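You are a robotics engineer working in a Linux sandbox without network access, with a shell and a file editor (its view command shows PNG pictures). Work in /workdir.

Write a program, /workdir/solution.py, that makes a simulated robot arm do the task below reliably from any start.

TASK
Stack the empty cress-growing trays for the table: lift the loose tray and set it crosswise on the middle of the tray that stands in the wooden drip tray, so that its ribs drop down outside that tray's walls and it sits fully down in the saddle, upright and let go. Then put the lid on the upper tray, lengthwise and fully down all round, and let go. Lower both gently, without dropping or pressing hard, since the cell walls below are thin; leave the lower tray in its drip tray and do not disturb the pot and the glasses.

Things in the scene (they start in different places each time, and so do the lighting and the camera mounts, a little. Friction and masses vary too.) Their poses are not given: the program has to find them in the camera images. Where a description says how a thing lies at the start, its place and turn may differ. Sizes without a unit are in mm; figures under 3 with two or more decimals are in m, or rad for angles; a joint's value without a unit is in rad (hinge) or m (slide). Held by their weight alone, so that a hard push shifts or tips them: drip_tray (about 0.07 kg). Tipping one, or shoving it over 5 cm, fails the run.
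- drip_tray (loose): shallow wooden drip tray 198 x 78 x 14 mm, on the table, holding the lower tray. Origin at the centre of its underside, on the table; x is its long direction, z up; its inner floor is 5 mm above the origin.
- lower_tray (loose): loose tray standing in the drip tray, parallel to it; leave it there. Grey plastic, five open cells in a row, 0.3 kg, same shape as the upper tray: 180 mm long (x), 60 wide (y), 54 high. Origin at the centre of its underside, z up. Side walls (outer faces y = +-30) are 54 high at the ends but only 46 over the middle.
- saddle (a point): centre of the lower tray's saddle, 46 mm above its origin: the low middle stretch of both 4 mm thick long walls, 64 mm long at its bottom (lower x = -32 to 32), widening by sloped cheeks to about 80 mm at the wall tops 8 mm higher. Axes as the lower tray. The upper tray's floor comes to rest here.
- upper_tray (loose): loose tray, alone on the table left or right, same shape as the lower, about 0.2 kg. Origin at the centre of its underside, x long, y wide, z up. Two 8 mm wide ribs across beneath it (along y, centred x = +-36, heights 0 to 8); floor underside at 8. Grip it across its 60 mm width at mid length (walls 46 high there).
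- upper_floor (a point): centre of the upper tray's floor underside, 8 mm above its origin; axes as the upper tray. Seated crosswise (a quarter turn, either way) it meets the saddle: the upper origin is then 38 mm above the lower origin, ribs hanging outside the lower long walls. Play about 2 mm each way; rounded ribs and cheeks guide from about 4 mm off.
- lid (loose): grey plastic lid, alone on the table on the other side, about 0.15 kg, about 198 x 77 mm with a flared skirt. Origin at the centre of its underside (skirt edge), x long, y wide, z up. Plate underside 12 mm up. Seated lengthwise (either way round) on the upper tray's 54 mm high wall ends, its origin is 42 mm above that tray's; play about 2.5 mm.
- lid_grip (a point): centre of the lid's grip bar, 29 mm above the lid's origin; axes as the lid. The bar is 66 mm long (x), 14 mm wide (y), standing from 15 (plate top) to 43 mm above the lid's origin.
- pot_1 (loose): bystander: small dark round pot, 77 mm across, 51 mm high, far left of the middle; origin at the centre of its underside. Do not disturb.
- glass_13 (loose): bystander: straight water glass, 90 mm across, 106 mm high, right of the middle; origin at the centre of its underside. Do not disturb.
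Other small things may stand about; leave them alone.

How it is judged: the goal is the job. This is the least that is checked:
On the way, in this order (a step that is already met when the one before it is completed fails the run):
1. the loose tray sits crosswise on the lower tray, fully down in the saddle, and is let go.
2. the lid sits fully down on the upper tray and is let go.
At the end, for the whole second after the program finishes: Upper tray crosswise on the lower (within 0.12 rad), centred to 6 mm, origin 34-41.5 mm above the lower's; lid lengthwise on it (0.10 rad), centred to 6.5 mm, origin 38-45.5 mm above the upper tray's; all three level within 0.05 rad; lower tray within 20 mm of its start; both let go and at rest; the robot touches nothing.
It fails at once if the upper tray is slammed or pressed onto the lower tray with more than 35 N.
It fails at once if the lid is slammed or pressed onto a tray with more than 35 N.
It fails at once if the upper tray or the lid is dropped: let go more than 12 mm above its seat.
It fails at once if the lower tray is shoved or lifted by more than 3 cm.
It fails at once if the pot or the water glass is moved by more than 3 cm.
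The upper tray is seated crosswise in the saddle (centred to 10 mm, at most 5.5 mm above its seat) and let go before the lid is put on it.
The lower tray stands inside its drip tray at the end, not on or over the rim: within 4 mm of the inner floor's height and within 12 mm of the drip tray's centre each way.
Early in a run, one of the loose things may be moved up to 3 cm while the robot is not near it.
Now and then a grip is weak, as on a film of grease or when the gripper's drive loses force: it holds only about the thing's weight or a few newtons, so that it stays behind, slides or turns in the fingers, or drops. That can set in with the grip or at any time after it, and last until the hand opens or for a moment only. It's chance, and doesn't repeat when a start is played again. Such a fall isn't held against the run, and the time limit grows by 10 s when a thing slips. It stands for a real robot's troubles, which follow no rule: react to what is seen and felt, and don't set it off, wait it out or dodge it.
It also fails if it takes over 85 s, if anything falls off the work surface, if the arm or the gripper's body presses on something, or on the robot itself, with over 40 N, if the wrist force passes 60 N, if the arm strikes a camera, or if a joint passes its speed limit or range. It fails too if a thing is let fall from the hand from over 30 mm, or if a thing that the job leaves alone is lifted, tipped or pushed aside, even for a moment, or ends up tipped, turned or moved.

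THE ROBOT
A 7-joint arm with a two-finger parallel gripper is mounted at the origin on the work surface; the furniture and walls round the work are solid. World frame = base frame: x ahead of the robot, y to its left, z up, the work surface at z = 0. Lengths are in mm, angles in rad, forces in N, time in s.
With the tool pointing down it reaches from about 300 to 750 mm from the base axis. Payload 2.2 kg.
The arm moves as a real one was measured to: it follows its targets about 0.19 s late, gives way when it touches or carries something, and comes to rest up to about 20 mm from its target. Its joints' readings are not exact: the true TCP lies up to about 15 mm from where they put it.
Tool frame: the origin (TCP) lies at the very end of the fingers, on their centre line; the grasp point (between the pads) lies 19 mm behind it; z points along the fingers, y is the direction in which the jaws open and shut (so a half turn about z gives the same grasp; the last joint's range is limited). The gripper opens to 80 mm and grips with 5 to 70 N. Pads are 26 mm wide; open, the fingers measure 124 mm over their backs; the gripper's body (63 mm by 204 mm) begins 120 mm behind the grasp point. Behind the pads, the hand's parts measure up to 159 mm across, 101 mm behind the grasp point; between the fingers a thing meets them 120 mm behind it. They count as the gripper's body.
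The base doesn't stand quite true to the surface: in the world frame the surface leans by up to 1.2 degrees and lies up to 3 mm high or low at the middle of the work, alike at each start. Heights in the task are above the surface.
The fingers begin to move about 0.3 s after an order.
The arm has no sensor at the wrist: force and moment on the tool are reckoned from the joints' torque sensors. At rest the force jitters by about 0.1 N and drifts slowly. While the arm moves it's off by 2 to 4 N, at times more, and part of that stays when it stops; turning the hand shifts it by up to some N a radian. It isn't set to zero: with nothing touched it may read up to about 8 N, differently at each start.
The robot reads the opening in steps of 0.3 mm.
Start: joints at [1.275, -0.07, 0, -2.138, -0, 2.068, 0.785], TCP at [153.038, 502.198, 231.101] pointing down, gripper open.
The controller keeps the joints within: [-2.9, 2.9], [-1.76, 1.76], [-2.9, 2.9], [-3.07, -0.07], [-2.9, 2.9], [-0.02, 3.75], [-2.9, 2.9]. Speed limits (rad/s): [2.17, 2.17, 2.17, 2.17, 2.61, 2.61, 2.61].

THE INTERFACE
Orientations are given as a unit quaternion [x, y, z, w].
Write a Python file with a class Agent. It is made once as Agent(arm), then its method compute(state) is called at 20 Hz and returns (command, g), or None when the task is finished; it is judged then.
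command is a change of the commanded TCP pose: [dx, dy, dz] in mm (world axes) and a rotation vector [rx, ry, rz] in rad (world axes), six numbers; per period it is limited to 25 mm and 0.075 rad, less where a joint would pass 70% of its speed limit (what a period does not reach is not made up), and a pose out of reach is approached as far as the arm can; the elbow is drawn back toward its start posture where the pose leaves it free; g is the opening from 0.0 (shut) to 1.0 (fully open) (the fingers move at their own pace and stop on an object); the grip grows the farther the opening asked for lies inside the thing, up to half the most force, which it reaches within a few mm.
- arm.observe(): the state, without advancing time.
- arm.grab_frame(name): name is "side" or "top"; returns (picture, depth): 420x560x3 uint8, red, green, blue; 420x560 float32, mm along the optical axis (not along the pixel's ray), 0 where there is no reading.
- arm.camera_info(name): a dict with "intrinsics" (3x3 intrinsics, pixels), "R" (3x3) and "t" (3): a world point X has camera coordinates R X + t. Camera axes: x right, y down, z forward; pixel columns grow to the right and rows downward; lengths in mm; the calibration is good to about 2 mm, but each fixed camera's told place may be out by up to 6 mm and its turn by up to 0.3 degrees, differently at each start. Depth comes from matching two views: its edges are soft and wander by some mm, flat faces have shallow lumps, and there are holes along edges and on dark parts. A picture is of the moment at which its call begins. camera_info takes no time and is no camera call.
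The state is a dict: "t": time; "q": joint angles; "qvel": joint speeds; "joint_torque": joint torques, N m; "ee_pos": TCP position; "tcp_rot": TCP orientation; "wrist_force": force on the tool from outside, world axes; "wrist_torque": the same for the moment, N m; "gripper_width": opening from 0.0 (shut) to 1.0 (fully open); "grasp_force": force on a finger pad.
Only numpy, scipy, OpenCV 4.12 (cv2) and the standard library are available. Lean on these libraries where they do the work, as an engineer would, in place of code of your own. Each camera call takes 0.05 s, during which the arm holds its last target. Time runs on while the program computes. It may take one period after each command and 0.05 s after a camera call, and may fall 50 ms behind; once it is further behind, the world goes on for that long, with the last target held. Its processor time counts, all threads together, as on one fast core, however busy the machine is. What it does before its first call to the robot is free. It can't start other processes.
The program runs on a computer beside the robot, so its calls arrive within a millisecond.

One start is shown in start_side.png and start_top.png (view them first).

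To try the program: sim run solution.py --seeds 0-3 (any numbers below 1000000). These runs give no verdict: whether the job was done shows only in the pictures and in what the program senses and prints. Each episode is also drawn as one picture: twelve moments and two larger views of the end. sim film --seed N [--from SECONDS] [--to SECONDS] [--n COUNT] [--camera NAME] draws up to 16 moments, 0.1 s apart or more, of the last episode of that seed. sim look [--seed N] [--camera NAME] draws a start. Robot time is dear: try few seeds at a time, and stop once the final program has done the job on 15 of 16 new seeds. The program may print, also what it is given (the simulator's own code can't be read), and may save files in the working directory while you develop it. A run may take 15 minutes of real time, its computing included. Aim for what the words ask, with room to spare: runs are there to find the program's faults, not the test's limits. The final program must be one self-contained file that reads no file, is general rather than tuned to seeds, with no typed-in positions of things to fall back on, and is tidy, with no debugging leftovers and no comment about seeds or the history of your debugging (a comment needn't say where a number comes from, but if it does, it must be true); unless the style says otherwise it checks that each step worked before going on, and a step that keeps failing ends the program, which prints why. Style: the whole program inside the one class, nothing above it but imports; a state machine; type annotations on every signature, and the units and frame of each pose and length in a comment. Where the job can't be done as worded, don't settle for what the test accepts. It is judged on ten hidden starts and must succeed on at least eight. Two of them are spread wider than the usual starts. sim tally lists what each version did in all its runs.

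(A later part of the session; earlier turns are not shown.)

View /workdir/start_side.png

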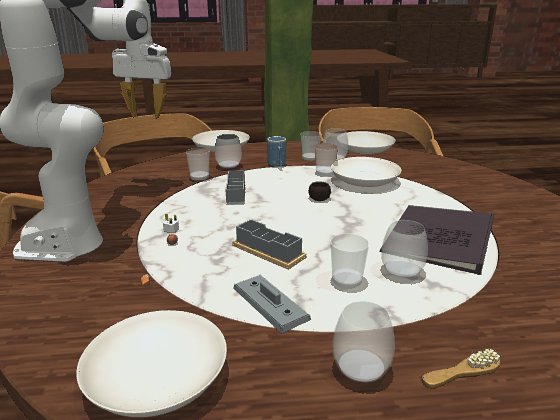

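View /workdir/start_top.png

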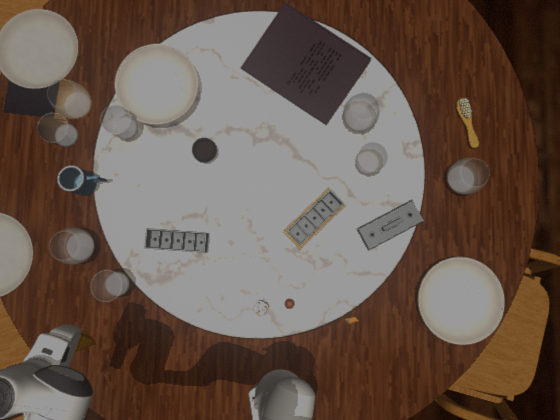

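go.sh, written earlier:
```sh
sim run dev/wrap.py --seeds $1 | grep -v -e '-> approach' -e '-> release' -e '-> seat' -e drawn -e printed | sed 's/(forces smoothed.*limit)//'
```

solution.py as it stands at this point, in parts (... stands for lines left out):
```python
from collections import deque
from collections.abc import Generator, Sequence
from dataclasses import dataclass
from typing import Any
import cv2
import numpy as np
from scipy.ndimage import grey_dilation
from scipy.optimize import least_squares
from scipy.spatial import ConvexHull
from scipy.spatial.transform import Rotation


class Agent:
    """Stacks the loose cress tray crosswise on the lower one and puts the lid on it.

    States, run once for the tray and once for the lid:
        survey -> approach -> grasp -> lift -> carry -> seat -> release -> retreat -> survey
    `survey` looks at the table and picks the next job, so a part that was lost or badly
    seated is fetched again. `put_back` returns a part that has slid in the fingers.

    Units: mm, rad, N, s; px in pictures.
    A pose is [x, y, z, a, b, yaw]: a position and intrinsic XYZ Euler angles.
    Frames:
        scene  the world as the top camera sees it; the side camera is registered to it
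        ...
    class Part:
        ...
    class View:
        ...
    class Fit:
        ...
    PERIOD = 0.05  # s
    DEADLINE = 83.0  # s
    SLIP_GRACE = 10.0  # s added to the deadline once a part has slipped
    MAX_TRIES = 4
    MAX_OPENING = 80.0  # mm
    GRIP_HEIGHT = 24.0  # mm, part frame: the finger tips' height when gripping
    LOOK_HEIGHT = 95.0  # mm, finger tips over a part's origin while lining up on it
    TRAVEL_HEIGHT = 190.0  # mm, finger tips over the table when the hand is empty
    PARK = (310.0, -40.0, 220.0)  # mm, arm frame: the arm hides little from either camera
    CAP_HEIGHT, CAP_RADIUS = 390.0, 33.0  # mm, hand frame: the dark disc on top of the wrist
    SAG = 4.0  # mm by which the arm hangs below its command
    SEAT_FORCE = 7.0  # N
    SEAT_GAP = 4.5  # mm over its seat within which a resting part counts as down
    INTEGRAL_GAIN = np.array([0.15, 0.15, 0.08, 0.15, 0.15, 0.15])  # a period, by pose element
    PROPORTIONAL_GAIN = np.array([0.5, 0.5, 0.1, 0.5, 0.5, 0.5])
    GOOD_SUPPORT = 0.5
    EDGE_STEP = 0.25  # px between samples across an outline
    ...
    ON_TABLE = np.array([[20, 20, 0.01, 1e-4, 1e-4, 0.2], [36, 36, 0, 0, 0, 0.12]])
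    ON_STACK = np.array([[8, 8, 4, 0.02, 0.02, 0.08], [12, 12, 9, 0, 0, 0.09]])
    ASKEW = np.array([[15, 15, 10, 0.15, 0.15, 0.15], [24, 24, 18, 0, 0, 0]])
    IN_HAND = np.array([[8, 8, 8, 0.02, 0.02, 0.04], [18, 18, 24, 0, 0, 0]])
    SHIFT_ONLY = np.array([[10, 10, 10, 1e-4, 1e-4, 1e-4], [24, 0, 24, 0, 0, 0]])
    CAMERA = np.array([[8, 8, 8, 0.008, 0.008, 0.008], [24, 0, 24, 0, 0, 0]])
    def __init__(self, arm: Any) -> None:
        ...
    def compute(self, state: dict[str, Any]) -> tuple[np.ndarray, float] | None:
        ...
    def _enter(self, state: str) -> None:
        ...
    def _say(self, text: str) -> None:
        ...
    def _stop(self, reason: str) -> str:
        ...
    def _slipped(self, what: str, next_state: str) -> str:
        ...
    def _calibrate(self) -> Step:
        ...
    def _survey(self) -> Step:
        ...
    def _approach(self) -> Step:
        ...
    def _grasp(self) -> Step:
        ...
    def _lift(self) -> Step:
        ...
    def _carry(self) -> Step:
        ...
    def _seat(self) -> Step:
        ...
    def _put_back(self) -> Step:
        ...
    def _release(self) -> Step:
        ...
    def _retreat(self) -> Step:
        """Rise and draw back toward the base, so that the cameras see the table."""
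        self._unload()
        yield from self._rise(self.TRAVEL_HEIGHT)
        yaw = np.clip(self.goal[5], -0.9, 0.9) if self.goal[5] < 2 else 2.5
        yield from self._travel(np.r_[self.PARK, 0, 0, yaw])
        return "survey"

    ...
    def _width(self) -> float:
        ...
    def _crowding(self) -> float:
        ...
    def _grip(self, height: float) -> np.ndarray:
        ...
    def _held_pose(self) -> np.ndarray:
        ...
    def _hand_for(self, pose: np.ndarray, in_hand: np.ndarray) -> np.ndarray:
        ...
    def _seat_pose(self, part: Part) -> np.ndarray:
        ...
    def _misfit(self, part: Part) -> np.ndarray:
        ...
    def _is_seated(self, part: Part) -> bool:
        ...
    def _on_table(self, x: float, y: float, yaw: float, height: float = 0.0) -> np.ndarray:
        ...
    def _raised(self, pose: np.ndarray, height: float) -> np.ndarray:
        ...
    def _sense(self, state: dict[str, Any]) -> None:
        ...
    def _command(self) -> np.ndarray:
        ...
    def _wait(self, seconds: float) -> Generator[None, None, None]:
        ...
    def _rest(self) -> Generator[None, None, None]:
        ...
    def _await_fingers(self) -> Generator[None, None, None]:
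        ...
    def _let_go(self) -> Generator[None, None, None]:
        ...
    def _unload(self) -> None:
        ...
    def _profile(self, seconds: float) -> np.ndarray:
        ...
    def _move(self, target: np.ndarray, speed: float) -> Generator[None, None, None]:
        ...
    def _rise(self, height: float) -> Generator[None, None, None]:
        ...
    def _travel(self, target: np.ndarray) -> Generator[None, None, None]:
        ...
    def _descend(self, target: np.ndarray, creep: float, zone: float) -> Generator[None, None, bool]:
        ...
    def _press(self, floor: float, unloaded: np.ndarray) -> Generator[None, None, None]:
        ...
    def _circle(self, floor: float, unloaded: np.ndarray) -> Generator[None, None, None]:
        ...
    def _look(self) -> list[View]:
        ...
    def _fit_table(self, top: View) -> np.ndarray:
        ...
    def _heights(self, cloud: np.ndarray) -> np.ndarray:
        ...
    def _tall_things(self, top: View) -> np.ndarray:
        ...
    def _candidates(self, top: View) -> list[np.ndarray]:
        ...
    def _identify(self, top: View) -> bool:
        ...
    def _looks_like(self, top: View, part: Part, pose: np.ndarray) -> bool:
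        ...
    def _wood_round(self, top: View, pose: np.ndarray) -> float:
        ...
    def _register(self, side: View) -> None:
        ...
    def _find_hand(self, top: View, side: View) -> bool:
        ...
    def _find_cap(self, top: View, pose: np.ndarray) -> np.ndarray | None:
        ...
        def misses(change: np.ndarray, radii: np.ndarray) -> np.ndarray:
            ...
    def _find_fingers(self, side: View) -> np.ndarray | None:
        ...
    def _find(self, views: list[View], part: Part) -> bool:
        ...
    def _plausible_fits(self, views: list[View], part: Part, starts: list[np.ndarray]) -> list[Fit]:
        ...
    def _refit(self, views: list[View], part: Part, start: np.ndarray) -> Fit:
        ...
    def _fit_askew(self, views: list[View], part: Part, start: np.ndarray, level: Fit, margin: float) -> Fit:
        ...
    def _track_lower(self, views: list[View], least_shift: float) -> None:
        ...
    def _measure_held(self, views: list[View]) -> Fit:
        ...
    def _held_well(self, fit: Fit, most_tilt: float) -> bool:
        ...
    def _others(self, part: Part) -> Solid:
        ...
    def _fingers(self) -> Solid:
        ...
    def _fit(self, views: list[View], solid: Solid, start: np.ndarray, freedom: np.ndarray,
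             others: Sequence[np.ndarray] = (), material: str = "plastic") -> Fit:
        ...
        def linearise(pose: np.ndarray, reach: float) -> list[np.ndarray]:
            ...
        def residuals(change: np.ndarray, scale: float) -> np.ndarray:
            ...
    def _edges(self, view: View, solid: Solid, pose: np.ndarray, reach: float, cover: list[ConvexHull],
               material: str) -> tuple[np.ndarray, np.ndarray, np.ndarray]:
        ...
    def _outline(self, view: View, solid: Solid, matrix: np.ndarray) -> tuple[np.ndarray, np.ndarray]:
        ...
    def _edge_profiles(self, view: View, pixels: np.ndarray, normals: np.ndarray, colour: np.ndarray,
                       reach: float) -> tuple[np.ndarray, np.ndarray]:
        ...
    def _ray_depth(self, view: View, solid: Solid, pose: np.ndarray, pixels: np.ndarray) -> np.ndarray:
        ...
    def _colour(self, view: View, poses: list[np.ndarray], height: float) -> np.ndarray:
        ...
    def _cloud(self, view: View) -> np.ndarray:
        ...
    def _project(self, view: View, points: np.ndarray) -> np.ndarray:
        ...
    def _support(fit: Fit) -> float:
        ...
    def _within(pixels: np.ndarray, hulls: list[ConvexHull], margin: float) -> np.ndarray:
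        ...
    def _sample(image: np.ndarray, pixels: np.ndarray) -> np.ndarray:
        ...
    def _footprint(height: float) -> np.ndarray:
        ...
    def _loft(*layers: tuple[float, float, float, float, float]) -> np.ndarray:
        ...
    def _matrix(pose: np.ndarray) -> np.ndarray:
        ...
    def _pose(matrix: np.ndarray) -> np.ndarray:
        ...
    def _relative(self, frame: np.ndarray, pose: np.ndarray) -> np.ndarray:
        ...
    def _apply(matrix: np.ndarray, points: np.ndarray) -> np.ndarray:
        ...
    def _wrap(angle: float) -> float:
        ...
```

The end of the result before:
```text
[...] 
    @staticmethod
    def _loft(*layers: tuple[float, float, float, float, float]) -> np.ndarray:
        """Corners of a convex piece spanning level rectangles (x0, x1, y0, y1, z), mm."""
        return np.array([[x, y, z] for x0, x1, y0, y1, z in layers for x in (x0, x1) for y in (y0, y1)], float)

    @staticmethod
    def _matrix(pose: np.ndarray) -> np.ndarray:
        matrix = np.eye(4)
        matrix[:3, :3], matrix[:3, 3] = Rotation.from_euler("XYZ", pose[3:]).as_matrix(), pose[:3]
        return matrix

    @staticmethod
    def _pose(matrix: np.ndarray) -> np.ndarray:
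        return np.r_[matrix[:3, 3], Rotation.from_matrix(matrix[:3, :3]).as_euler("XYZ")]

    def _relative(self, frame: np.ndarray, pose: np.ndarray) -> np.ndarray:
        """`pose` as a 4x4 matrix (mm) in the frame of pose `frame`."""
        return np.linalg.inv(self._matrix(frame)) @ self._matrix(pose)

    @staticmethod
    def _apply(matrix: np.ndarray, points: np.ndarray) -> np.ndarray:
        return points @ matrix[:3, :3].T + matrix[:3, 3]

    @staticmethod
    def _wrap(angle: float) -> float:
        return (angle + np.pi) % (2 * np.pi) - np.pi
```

```bash
cd /workdir && sed -n 775,832p solution.py; awk 'length>110{print FILENAME": "FNR": "length}' solution.py; cat dev/go.sh dev/ed.py; sim tally | tail -30
```

```text
    def _find_fingers(self, side: View) -> np.ndarray | None:
        """Scene pose of the hand from the yellow fingers' outline and depth."""
        pose, fingers = self.hand + self.bias, self._fingers()
        local = self._apply(np.linalg.inv(self._matrix(pose)), self._cloud(side))
        red, green, blue = cv2.split(side.rgb)
        yellow = (blue < 0.66 * red) & (green > 0.68 * red) & (green < 0.95 * red)
        yellow &= np.all(np.abs(local - [0, 0, 60]) < [50, 105, 85], axis=2)
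        rows, columns = np.nonzero(cv2.erode(yellow.astype(np.uint8), np.ones((5, 5))))
        if len(rows) < 30:
            return None
        colour = np.median(side.rgb[rows, columns], axis=0)
        side.colours["finger"] = colour / np.linalg.norm(colour)
        eye = np.linalg.inv(side.extrinsics)[:3, 3]
        for _ in range(2):
            fit = self._fit([side], fingers, pose, self.SHIFT_ONLY, material="finger")
            pose = fit.pose
            stretch = side.depth[rows, columns] / self._ray_depth(side, fingers, pose, np.c_[columns, rows])
            if np.count_nonzero(stretch) < 20:
                return None
            # Below the median, because soft depth edges blend with the farther background.
            pose[:3] = eye + (pose[:3] - eye) * np.percentile(stretch[stretch > 0], 35)
        return pose if fit.support > 0.35 and np.linalg.norm((pose - self.hand)[:3]) < 35 else None

    def _find(self, views: list[View], part: Part) -> bool:
        """Update a loose part's pose, searching the table if it is not where it was left."""
        fits = self._plausible_fits(views, part, [part.pose])
        if not fits or fits[0].support < 0.7 or self._misfit(part)[0] < 60:
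            fits += self._plausible_fits(views, part, [self._seat_pose(part)])
        if not any(fit.support > 0.65 for fit in fits):
            for rough in self._candidates(views[0]):
                starts = [self._on_table(*rough[:2], rough[5]), rough]
                if any(self._looks_like(views[0], part, start) for start in starts):
                    fits += self._plausible_fits(views, part, starts)
        if fits:
            part.pose = max(fits, key=self._support).pose
        return bool(fits)

    def _plausible_fits(self, views: list[View], part: Part, starts: list[np.ndarray]) -> list[Fit]:
        """The fits from these scene poses that both the outline and the depth bear out."""
        fits = [self._refit(views, part, start) for start in starts]
        return [fit for fit in fits if fit.support > self.GOOD_SUPPORT and self._looks_like(views[0], part, fit.pose)]

    def _refit(self, views: list[View], part: Part, start: np.ndarray) -> Fit:
        """Fit a standing part near scene pose `start`."""
        flat = part is self.lower or self._heights(start[:3]) < 4
        if flat and part is not self.lower:
            start = self._on_table(*start[:2], start[5])
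        others = self._others(part)
        fit = self._fit(views, part.solid, start, self.ON_TABLE if flat else self.ON_STACK, others)
        if flat:
            return fit
        if np.linalg.norm((fit.pose - self._seat_pose(part))[:2]) > 7:  # too far off to lie level
            return self._fit_askew(views, part, fit.pose, fit, 0.0)
        if fit.support < 0.65:
            return self._fit_askew(views, part, start, fit, 0.15)
        return fit

    def _fit_askew(self, views: list[View], part: Part, start: np.ndarray, level: Fit, margin: float) -> Fit:
solution.py: 766: 111
solution.py: 815: 118
solution.py: 833: 111
solution.py: 836: 114
solution.py: 837: 114
solution.py: 847: 115
solution.py: 866: 113
solution.py: 886: 114
solution.py: 900: 113
solution.py: 901: 111
solution.py: 925: 117
solution.py: 927: 120
solution.py: 928: 113
solution.py: 987: 114
solution.py: 1050: 111
sim run dev/${2:-wrap}.py --seeds $1 | grep -v -e '-> approach' -e '-> release' -e '-> seat' -e drawn -e printed | sed 's/(forces smoothed.*limit)//'
class Ed:
    def __enter__(s): s.s=open('/workdir/solution.py').read(); return s
    def rep(s,a,b):
        assert s.s.count(a)==1,(s.s.count(a),a)
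        s.s=s.s.replace(a,b)
    def between(s,a,b,new):
        i=s.s.index(a);j=s.s.index(b,i);s.s=s.s[:i]+new+s.s[j:]
    def __exit__(s,t,*a):
        if t is None: open('/workdir/solution.py','w').write(s.s)
versions 1-1: 4 runs
version 2, dev/exp1.py: 1 runs, on seeds 2; peak wrist force 10 N, highest fall 0 mm, largest shift of a thing to be left alone 53 mm
version 3, dev/exp2.py: 1 runs, on seeds 2; peak wrist force 5 N, highest fall 0 mm, largest shift of a thing to be left alone 3 mm
version 4, dev/wrap.py: 2 runs, on seeds 2-3; peak wrist force 8 N, highest fall 0 mm, largest shift of a thing to be left alone 0 mm
version 5, dev/wrap.py: 4 runs, on seeds 0-1,4-5; peak wrist force 8 N, highest fall 0 mm, largest shift of a thing to be left alone 9 mm
version 6, dev/wrap.py: 6 runs, on seeds 0,6-10; peak wrist force 9 N, highest fall 0 mm, largest shift of a thing to be left alone 8 mm
version 7, dev/cap.py: 24 runs, on seeds 11-34; peak wrist force 0 N, highest fall 0 mm, largest shift of a thing to be left alone 0 mm
version 8, dev/wrap.py: 6 runs, on seeds 7-9,20,25,31; peak wrist force 8 N, highest fall 0 mm, largest shift of a thing to be left alone 3 mm
version 9, dev/wrap.py: 2 runs, on seeds 9,31; peak wrist force 8 N, highest fall 0 mm, largest shift of a thing to be left alone 1 mm
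version 10, dev/inj_off.py: 2 runs, on seeds 12-13; peak wrist force 8 N, highest fall 0 mm, largest shift of a thing to be left alone 3 mm
version 11, dev/inj_off.py: 2 runs, on seeds 14-15; peak wrist force 8 N, highest fall 0 mm, largest shift of a thing to be left alone 3 mm
version 12, dev/inj_drop.py: 4 runs, on seeds 16-19; peak wrist force 8 N, highest fall 61 mm, largest shift of a thing to be left alone 4 mm
version 13, dev/inj_drop.py: 6 runs, on seeds 16,19,21-22,26,30; peak wrist force 9 N, highest fall 103 mm, largest shift of a thing to be left alone 9 mm
The program as it stands hasn't run.
```

```bash
cd /workdir/dev && python3 - <<'E'
from ed import Ed
with Ed() as e:
    e.rep('''    States, run once for the tray and once for the lid:
        survey -> approach -> grasp -> lift -> carry -> seat -> release -> retreat -> survey
''','''    States: calibrate -> retreat, and then, once for the tray and once for the lid,
        survey -> approach -> grasp -> lift -> carry -> seat -> release -> retreat -> survey
''')
    e.rep('''        yaw = np.clip(self.goal[5], -0.9, 0.9) if''','''        # The hand parks turned as little as will keep its wide body off the table's middle (rad).
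        yaw = np.clip(self.goal[5], -0.9, 0.9) if''')
E
python3 mk.py; cd ..; sim run dev/wrap.py --seeds 23,24
```

```text
seed 23: ran (50.52 s, 2.32 s of it while the program computed)
  peaks (forces smoothed over 0.04 s; joint_speed as a share of its limit): {'wrist_N': 7.95, 'joint_speed': 0.46}
  printed:
    /workdir/data/r3921/
      5.2 -> approach bias [-2.8  5.3 -1.5] part [555.7  363.86  -1.84  -0.01   0.     2.67] low [637.39   1.15   2.79]
      9.9 -> grasp bias [-6.3  0.6 -0.8] part [555.33 364.34  -1.84  -0.01   0.     2.67] low [637.39   1.15   2.79]
       gf 13.16 35.0 57.5
         held 3 in_hand [ -0.      2.372 -22.104  -0.001   0.001   3.133] sup 0.94 doubt 1.5
         held 4 in_hand [  8.071  -0.506 -22.993   0.001  -0.008  -3.129] sup 0.92 doubt 0.9
      18.7 -> seat bias [-3.   8.  -0.8] part [640.34   5.21 130.12  -0.02   0.03  -1.92] low [637.39   1.15   2.79]
     23.8 s  the upper tray rests -0.7 mm from its seat's height
      23.8 -> release bias [-3.   8.  -0.8] part [640.34   5.21 130.12  -0.02   0.03  -1.92] low [637.39   1.15   2.79]
     28.4 s  the upper tray is off its seat by 1.4 mm sideways, -0.7 mm up, 0.011 rad of tilt and 0.011 rad of turn
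      28.4 -> approach bias [-2.3  6.6 -1.4] part [ 435.35 -214.13    4.96   -0.01    0.      0.05] low [637.46   1.11   2.8 ]
      31.3 -> grasp bias [ 0.6  7.6 -2.1] part [ 435.12 -214.15    4.96   -0.01    0.      0.05] low [637.46   1.11   2.8 ]
         held 7 in_hand [  0.805  -1.895 -22.085   0.006  -0.001  -0.005] sup 0.96 doubt 1.2
         held 8 in_hand [  1.015   3.494 -21.791   0.003  -0.003   0.006] sup 0.97 doubt 1.0
      39.8 -> seat bias [-2.3  9.9 -2.1] part [633.92   8.48 146.66   0.    -0.     1.2 ] low [637.46   1.11   2.8 ]
     44.4 s  the lid rests -0.0 mm from its seat's height
      44.4 -> release bias [-2.3  9.9 -2.1] part [633.92   8.48 146.66   0.    -0.     1.2 ] low [637.46   1.11   2.8 ]
     48.9 s  the lid is off its seat by 0.9 mm sideways, -0.6 mm up, 0.005 rad of tilt and 0.005 rad of turn
     48.9 s  finished: tray and lid are seated
seed 24: ran (84.33 s, 1.98 s of it while the program computed)
  peaks (forces smoothed over 0.04 s; joint_speed as a share of its limit): {'wrist_N': 8.89, 'joint_speed': 0.45}
  printed:
    /workdir/data/r3807/
      5.1 -> approach bias [-10.4  15.6  -4.6] part [ 521.12 -212.32    0.78   -0.01    0.      0.67] low [483.77  88.42   0.05]
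      8.3 -> grasp bias [-5.7 17.7 -5.2] part [ 521.26 -212.28    0.72   -0.01    0.      0.67] low [483.77  88.42   0.05]
       gf 11.44 35.0 57.8
         held 3 in_hand [ -1.111   0.252 -22.387  -0.01    0.006  -0.001] sup 1.00 doubt 1.1
         held 4 in_hand [ -1.929   6.144 -19.655  -0.005   0.004   0.006] sup 1.00 doubt 1.1
      16.0 -> seat bias [-11.7  17.   -5.2] part [475.32  87.58 128.55  -0.01   0.04   1.62] low [483.77  88.42   0.05]
     20.6 s  the upper tray rests +1.8 mm from its seat's height
      20.6 -> release bias [-11.7  17.   -5.2] part [475.32  87.58 128.55  -0.01   0.04   1.62] low [483.77  88.42   0.05]
     24.6 s  the upper tray is off its seat by 1.3 mm sideways, +0.9 mm up, 0.006 rad of tilt and 0.010 rad of turn
      24.6 -> approach bias [-9.8 14.8 -3.7] part [486.44 246.53  -4.01  -0.01   0.     2.54] low [483.77  88.33   0.05]
      29.1 -> grasp bias [-13.2  11.6  -2.6] part [486.44 246.28  -4.01  -0.01   0.     2.54] low [483.77  88.33   0.05]
         held 7 in_hand [ -1.728   1.747 -21.909   0.      0.012   3.141] sup 0.99 doubt 1.4
         held 8 in_hand [  4.882  -0.742 -17.156   0.004   0.004  -3.132] sup 0.96 doubt 0.8
      38.4 -> seat bias [-12.6  18.3  -2.6] part [484.94  92.81 146.85  -0.02   0.03  -1.53] low [483.77  88.33   0.05]
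     42.6 s  the lid is perched; feeling for the seat
     47.5 s  the lid rests +4.8 mm from its seat's height
         held 9 in_hand [ -2.405  -0.299 -17.43    0.001   0.002  -3.133] sup 0.94 doubt 0.7
      49.2 -> seat bias [-12.2  17.8  -2.6] part [491.31  88.27 141.66  -0.    -0.    -1.52] low [489.55  89.22   0.05]
     53.2 s  the lid is perched; feeling for the seat
     58.0 s  the lid rests +4.7 mm from its seat's height
         held 10 in_hand [ -1.686   0.391 -17.026  -0.     -0.     -3.13 ] sup 0.94 doubt 0.7
      59.8 -> seat bias [-12.4  17.9  -2.6] part [496.42  90.25 142.08  -0.02  -0.    -1.53] low [494.88  90.25   0.04]
     64.0 s  the lid is perched; feeling for the seat
     68.6 s  the lid rests +5.1 mm from its seat's height
      69.1 -> put_back bias [-12.4  17.9  -2.6] part [496.42  90.25 142.08  -0.02  -0.    -1.53] low [494.88  90.25   0.04]
      80.1 -> approach bias [-12.4  17.9  -2.6] part [488.69 252.51   1.05  -0.02  -0.01   2.56] low [494.88  90.25   0.04]
      81.0 -> grasp bias [-13.4  12.   -3.2] part [488.69 252.51   1.05  -0.02  -0.01   2.56] low [494.88  90.25   0.04]
     83.0 s  giving up: out of time in state 'grasp'
seed 23 drawn, picture: /workdir/pics/film_66_23.png
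seed 24 drawn, picture: /workdir/pics/film_66_24.png
2 run
```

View /workdir/pics/film_66_24.png

```bash
cd /workdir; cat dev/wrap.py | tail -70; cat dev/d9.py dev/p3.py dev/reg.py; ls data/r3807; ls data
```

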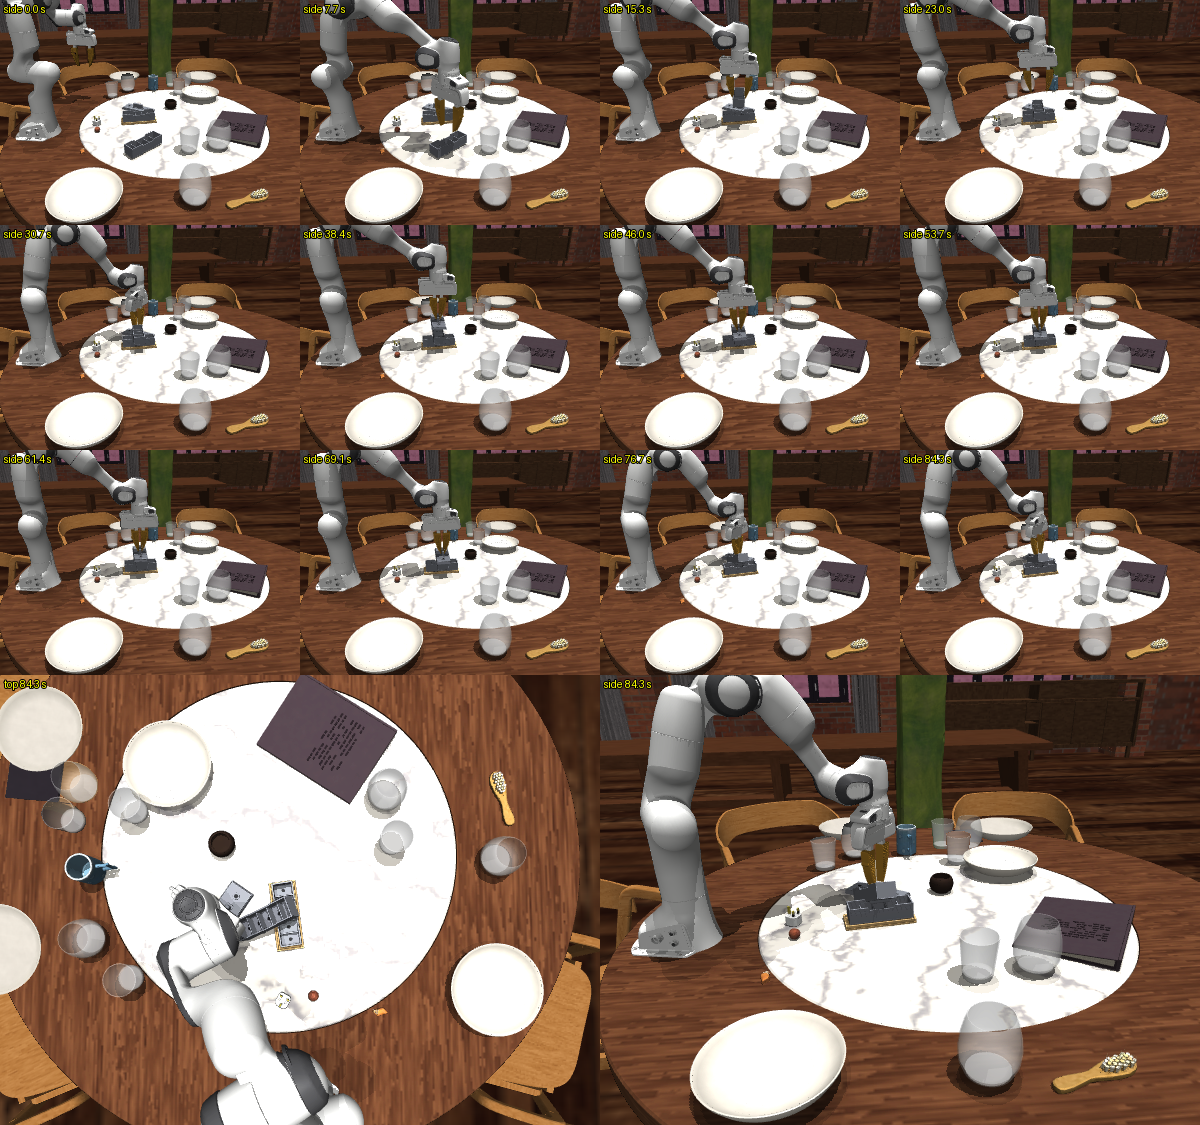

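```text
        return values.reshape(pixels.shape[:-1] + image.shape[2:])

    @staticmethod
    def _footprint(height: float) -> np.ndarray:
        """A grid of points (mm, part frame) well inside any part's plan."""
        return np.array([[x, y, height] for x in range(-70, 71, 7) for y in range(-18, 19, 9)], float)

    @staticmethod
    def _loft(*layers: tuple[float, float, float, float, float]) -> np.ndarray:
        """Corners of a convex piece spanning level rectangles (x0, x1, y0, y1, z), mm."""
        return np.array([[x, y, z] for x0, x1, y0, y1, z in layers for x in (x0, x1) for y in (y0, y1)], float)

    @staticmethod
    def _matrix(pose: np.ndarray) -> np.ndarray:
        matrix = np.eye(4)
        matrix[:3, :3], matrix[:3, 3] = Rotation.from_euler("XYZ", pose[3:]).as_matrix(), pose[:3]
        return matrix

    @staticmethod
    def _pose(matrix: np.ndarray) -> np.ndarray:
        return np.r_[matrix[:3, 3], Rotation.from_matrix(matrix[:3, :3]).as_euler("XYZ")]

    def _relative(self, frame: np.ndarray, pose: np.ndarray) -> np.ndarray:
        """`pose` as a 4x4 matrix (mm) in the frame of pose `frame`."""
        return np.linalg.inv(self._matrix(frame)) @ self._matrix(pose)

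    @staticmethod
    def _apply(matrix: np.ndarray, points: np.ndarray) -> np.ndarray:
        return points @ matrix[:3, :3].T + matrix[:3, 3]

    @staticmethod
    def _wrap(angle: float) -> float:
        return (angle + np.pi) % (2 * np.pi) - np.pi


import os, pickle, time
np.set_printoptions(precision=3,suppress=True,linewidth=170)
_A=Agent
class Rec:
    def __init__(s,arm): s.arm=arm; s.fr={'top':[],'side':[]}
    def grab_frame(s,n):
        f=s.arm.grab_frame(n); s.fr[n].append((f[0],f[1].astype(np.float16))); return f
    def observe(s): return s.arm.observe()
    def camera_info(s,n): return s.arm.camera_info(n)
class Agent(_A):
    def __init__(s,arm):
        super().__init__(Rec(arm)); s.log=[]; s.D=None; s.nl=0; s.gf=0
    def compute(s,st):
        if s.D is None:
            s.D='/workdir/data/r%d/'%int(abs(s.arm.camera_info('top')['t'][1])*1000%10000); os.makedirs(s.D,exist_ok=True); print(s.D)
        r=super().compute(st)
        s.log.append(dict(st,goal=s.goal.copy(),hand=s.hand.copy(),sent=s.sent.copy(),state=s.state))
        if s.holding and abs(st['grasp_force']-s.gf)>8: print('   gf',round(st['t'],2),round(st['grasp_force'],1),round(st['gripper_width']*80,1)); s.gf=st['grasp_force']
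        if r is None or len(s.log)%100==0: pickle.dump(s.log,open(s.D+'log.pkl','wb'))
        return r
    def _enter(s,st):
        if st=='grasp' and s._crowding(): print('  CROWD',s._crowding())
        if st in('approach','grasp','seat','put_back','release'): print('  %.1f ->'%s.sensed['t'],st,'bias',s.bias[:3].round(1),'part',s.part.pose.round(2),'low',s.lower.pose[[0,1,5]].round(2))
        super()._enter(st)
    def _look(s):
        s.arm.fr={'top':[],'side':[]}
        v=super()._look()
        d=dict(s.arm.fr,s=s.sensed,top_info=s.arm.camera_info('top'),side_info=s.arm.camera_info('side'),
          mem={k:getattr(s,k) for k in('table','colours','side_shift','side_depth_scale','bias','in_hand','goal','holding','state')},poses=[p.pose for p in(s.lower,s.upper,s.lid)],job=s.part.name)
        pickle.dump(d,open(s.D+'%02d_%s.pkl'%(s.nl,s.state),'wb')); s.nl+=1
        return v
    def _measure_held(s,v,*a):
        r=super()._measure_held(v,*a); print('     held',s.nl-1,'in_hand',s._pose(s._relative(s.hand+s.bias,r.pose)),'sup %.2f doubt %.1f'%(r.support,r.doubt)); return r
    def _fit(s,*a,**k):
        s.last=super()._fit(*a,**k); return s.last
from rp import *
cols=[]
for spec in sys.argv[1:]:
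    run,i,n=spec.split(':');a,v=load(run,int(i));p=getattr(a,n)
    if a.holding: a._measure_held(v)
    else: a._find_hand(*v);a._find(v,p)
    print(spec,p.pose,a._misfit(p));cols.append(np.vstack([draw(a,x,p.solid,p.pose,w=42,f=7) for x in v]))
cv2.imwrite('pics/a.png',np.hstack(cols))
import pickle,numpy as np,sys
from plot import plot
L=pickle.load(open('data/'+sys.argv[1]+'/log.pkl','rb')); a,b=float(sys.argv[2]),float(sys.argv[3])
L=[l for l in L if a<=l['t']<=b]; g=lambda k:np.array([l[k] for l in L])
P=g('hand');C=g('goal');Cd=np.r_[C[:1].repeat(4,0),C[:-4]]
plot(g('t'),[('z',np.c_[P[:,2],C[:,2]]),('err',np.clip(P-Cd,-10,10)[:,:3]),('off',(g('sent')-C)[:,:3]),('roterr',np.clip((P-Cd)[:,3:],-.04,.04)),('F',g('wrist_force')),('M',g('wrist_torque')),('grip',np.c_[g('grasp_force'),80*g('gripper_width')])],'pics/a.png',H=190)
from rp import *
import os,io,contextlib
from multiprocessing import Pool
def run(r):
    out=[];rows=[]
    for f in sorted(glob.glob(f'data/{r}/[0-9]*')):
        i=int(f.split('/')[-1][:2]);st=f.split('_')[-1][:-4]
        if st=='calibrate' or i>18: continue
        a,v=load(r,i);a.cap_rows=rows;t=time.process_time();F=a._fit;sup=[]
        def g(*x,**k): q=F(*x,**k);sup.append((round(q.support,2),round(q.doubt,1)));return q
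        a._fit=g;o=''
        if st=='survey':
            b=io.StringIO()
            with contextlib.redirect_stdout(b):
                a._rest=lambda:iter(())
                try: next(a._survey())
                except StopIteration as e: o=e.value+' '+a.part.name
            o+=' '+b.getvalue().replace('\n',' ').replace('is off its seat by','').replace(' rad of','')[8:]
        elif st=='approach':
            ok=a._find_hand(*v);q=a._refit(v,a.part,a.part.pose);o=f'{ok} {a.bias[:3].round(1)} {(q.pose-a.part.pose)[[0,1,2,5]].round(2)}'
        else:
            ok=a._measure_held(v).support>.5;l=a.lower.pose.copy();a._track_lower(v,0);o=f'{ok} {a._pose(a.in_hand).round(2)} low {(a.lower.pose-l)[[0,1,5]].round(2)}'
        out.append('%s %2d %-8s %.1fs %s %s'%(r,i,st,time.process_time()-t," ".join("%.2f:%.1f"%x for x in sup),o))
    return '\n'.join(out)
if __name__=='__main__':
    for o in Pool(4).map(run,sys.argv[1:] or sorted(r for r in os.listdir('data') if r[0]=='r')): print(o)
00_calibrate.pkl
01_survey.pkl
02_approach.pkl
03_lift.pkl
04_carry.pkl
05_survey.pkl
06_approach.pkl
07_lift.pkl
08_carry.pkl
09_carry.pkl
10_carry.pkl
11_approach.pkl
log.pkl
cap0.pkl
cap1.pkl
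cap2.pkl
cap3.pkl
e2
log0.pkl
r2931
r3807
r3921
r4494
r560
r590
r6203
r8148
s
```

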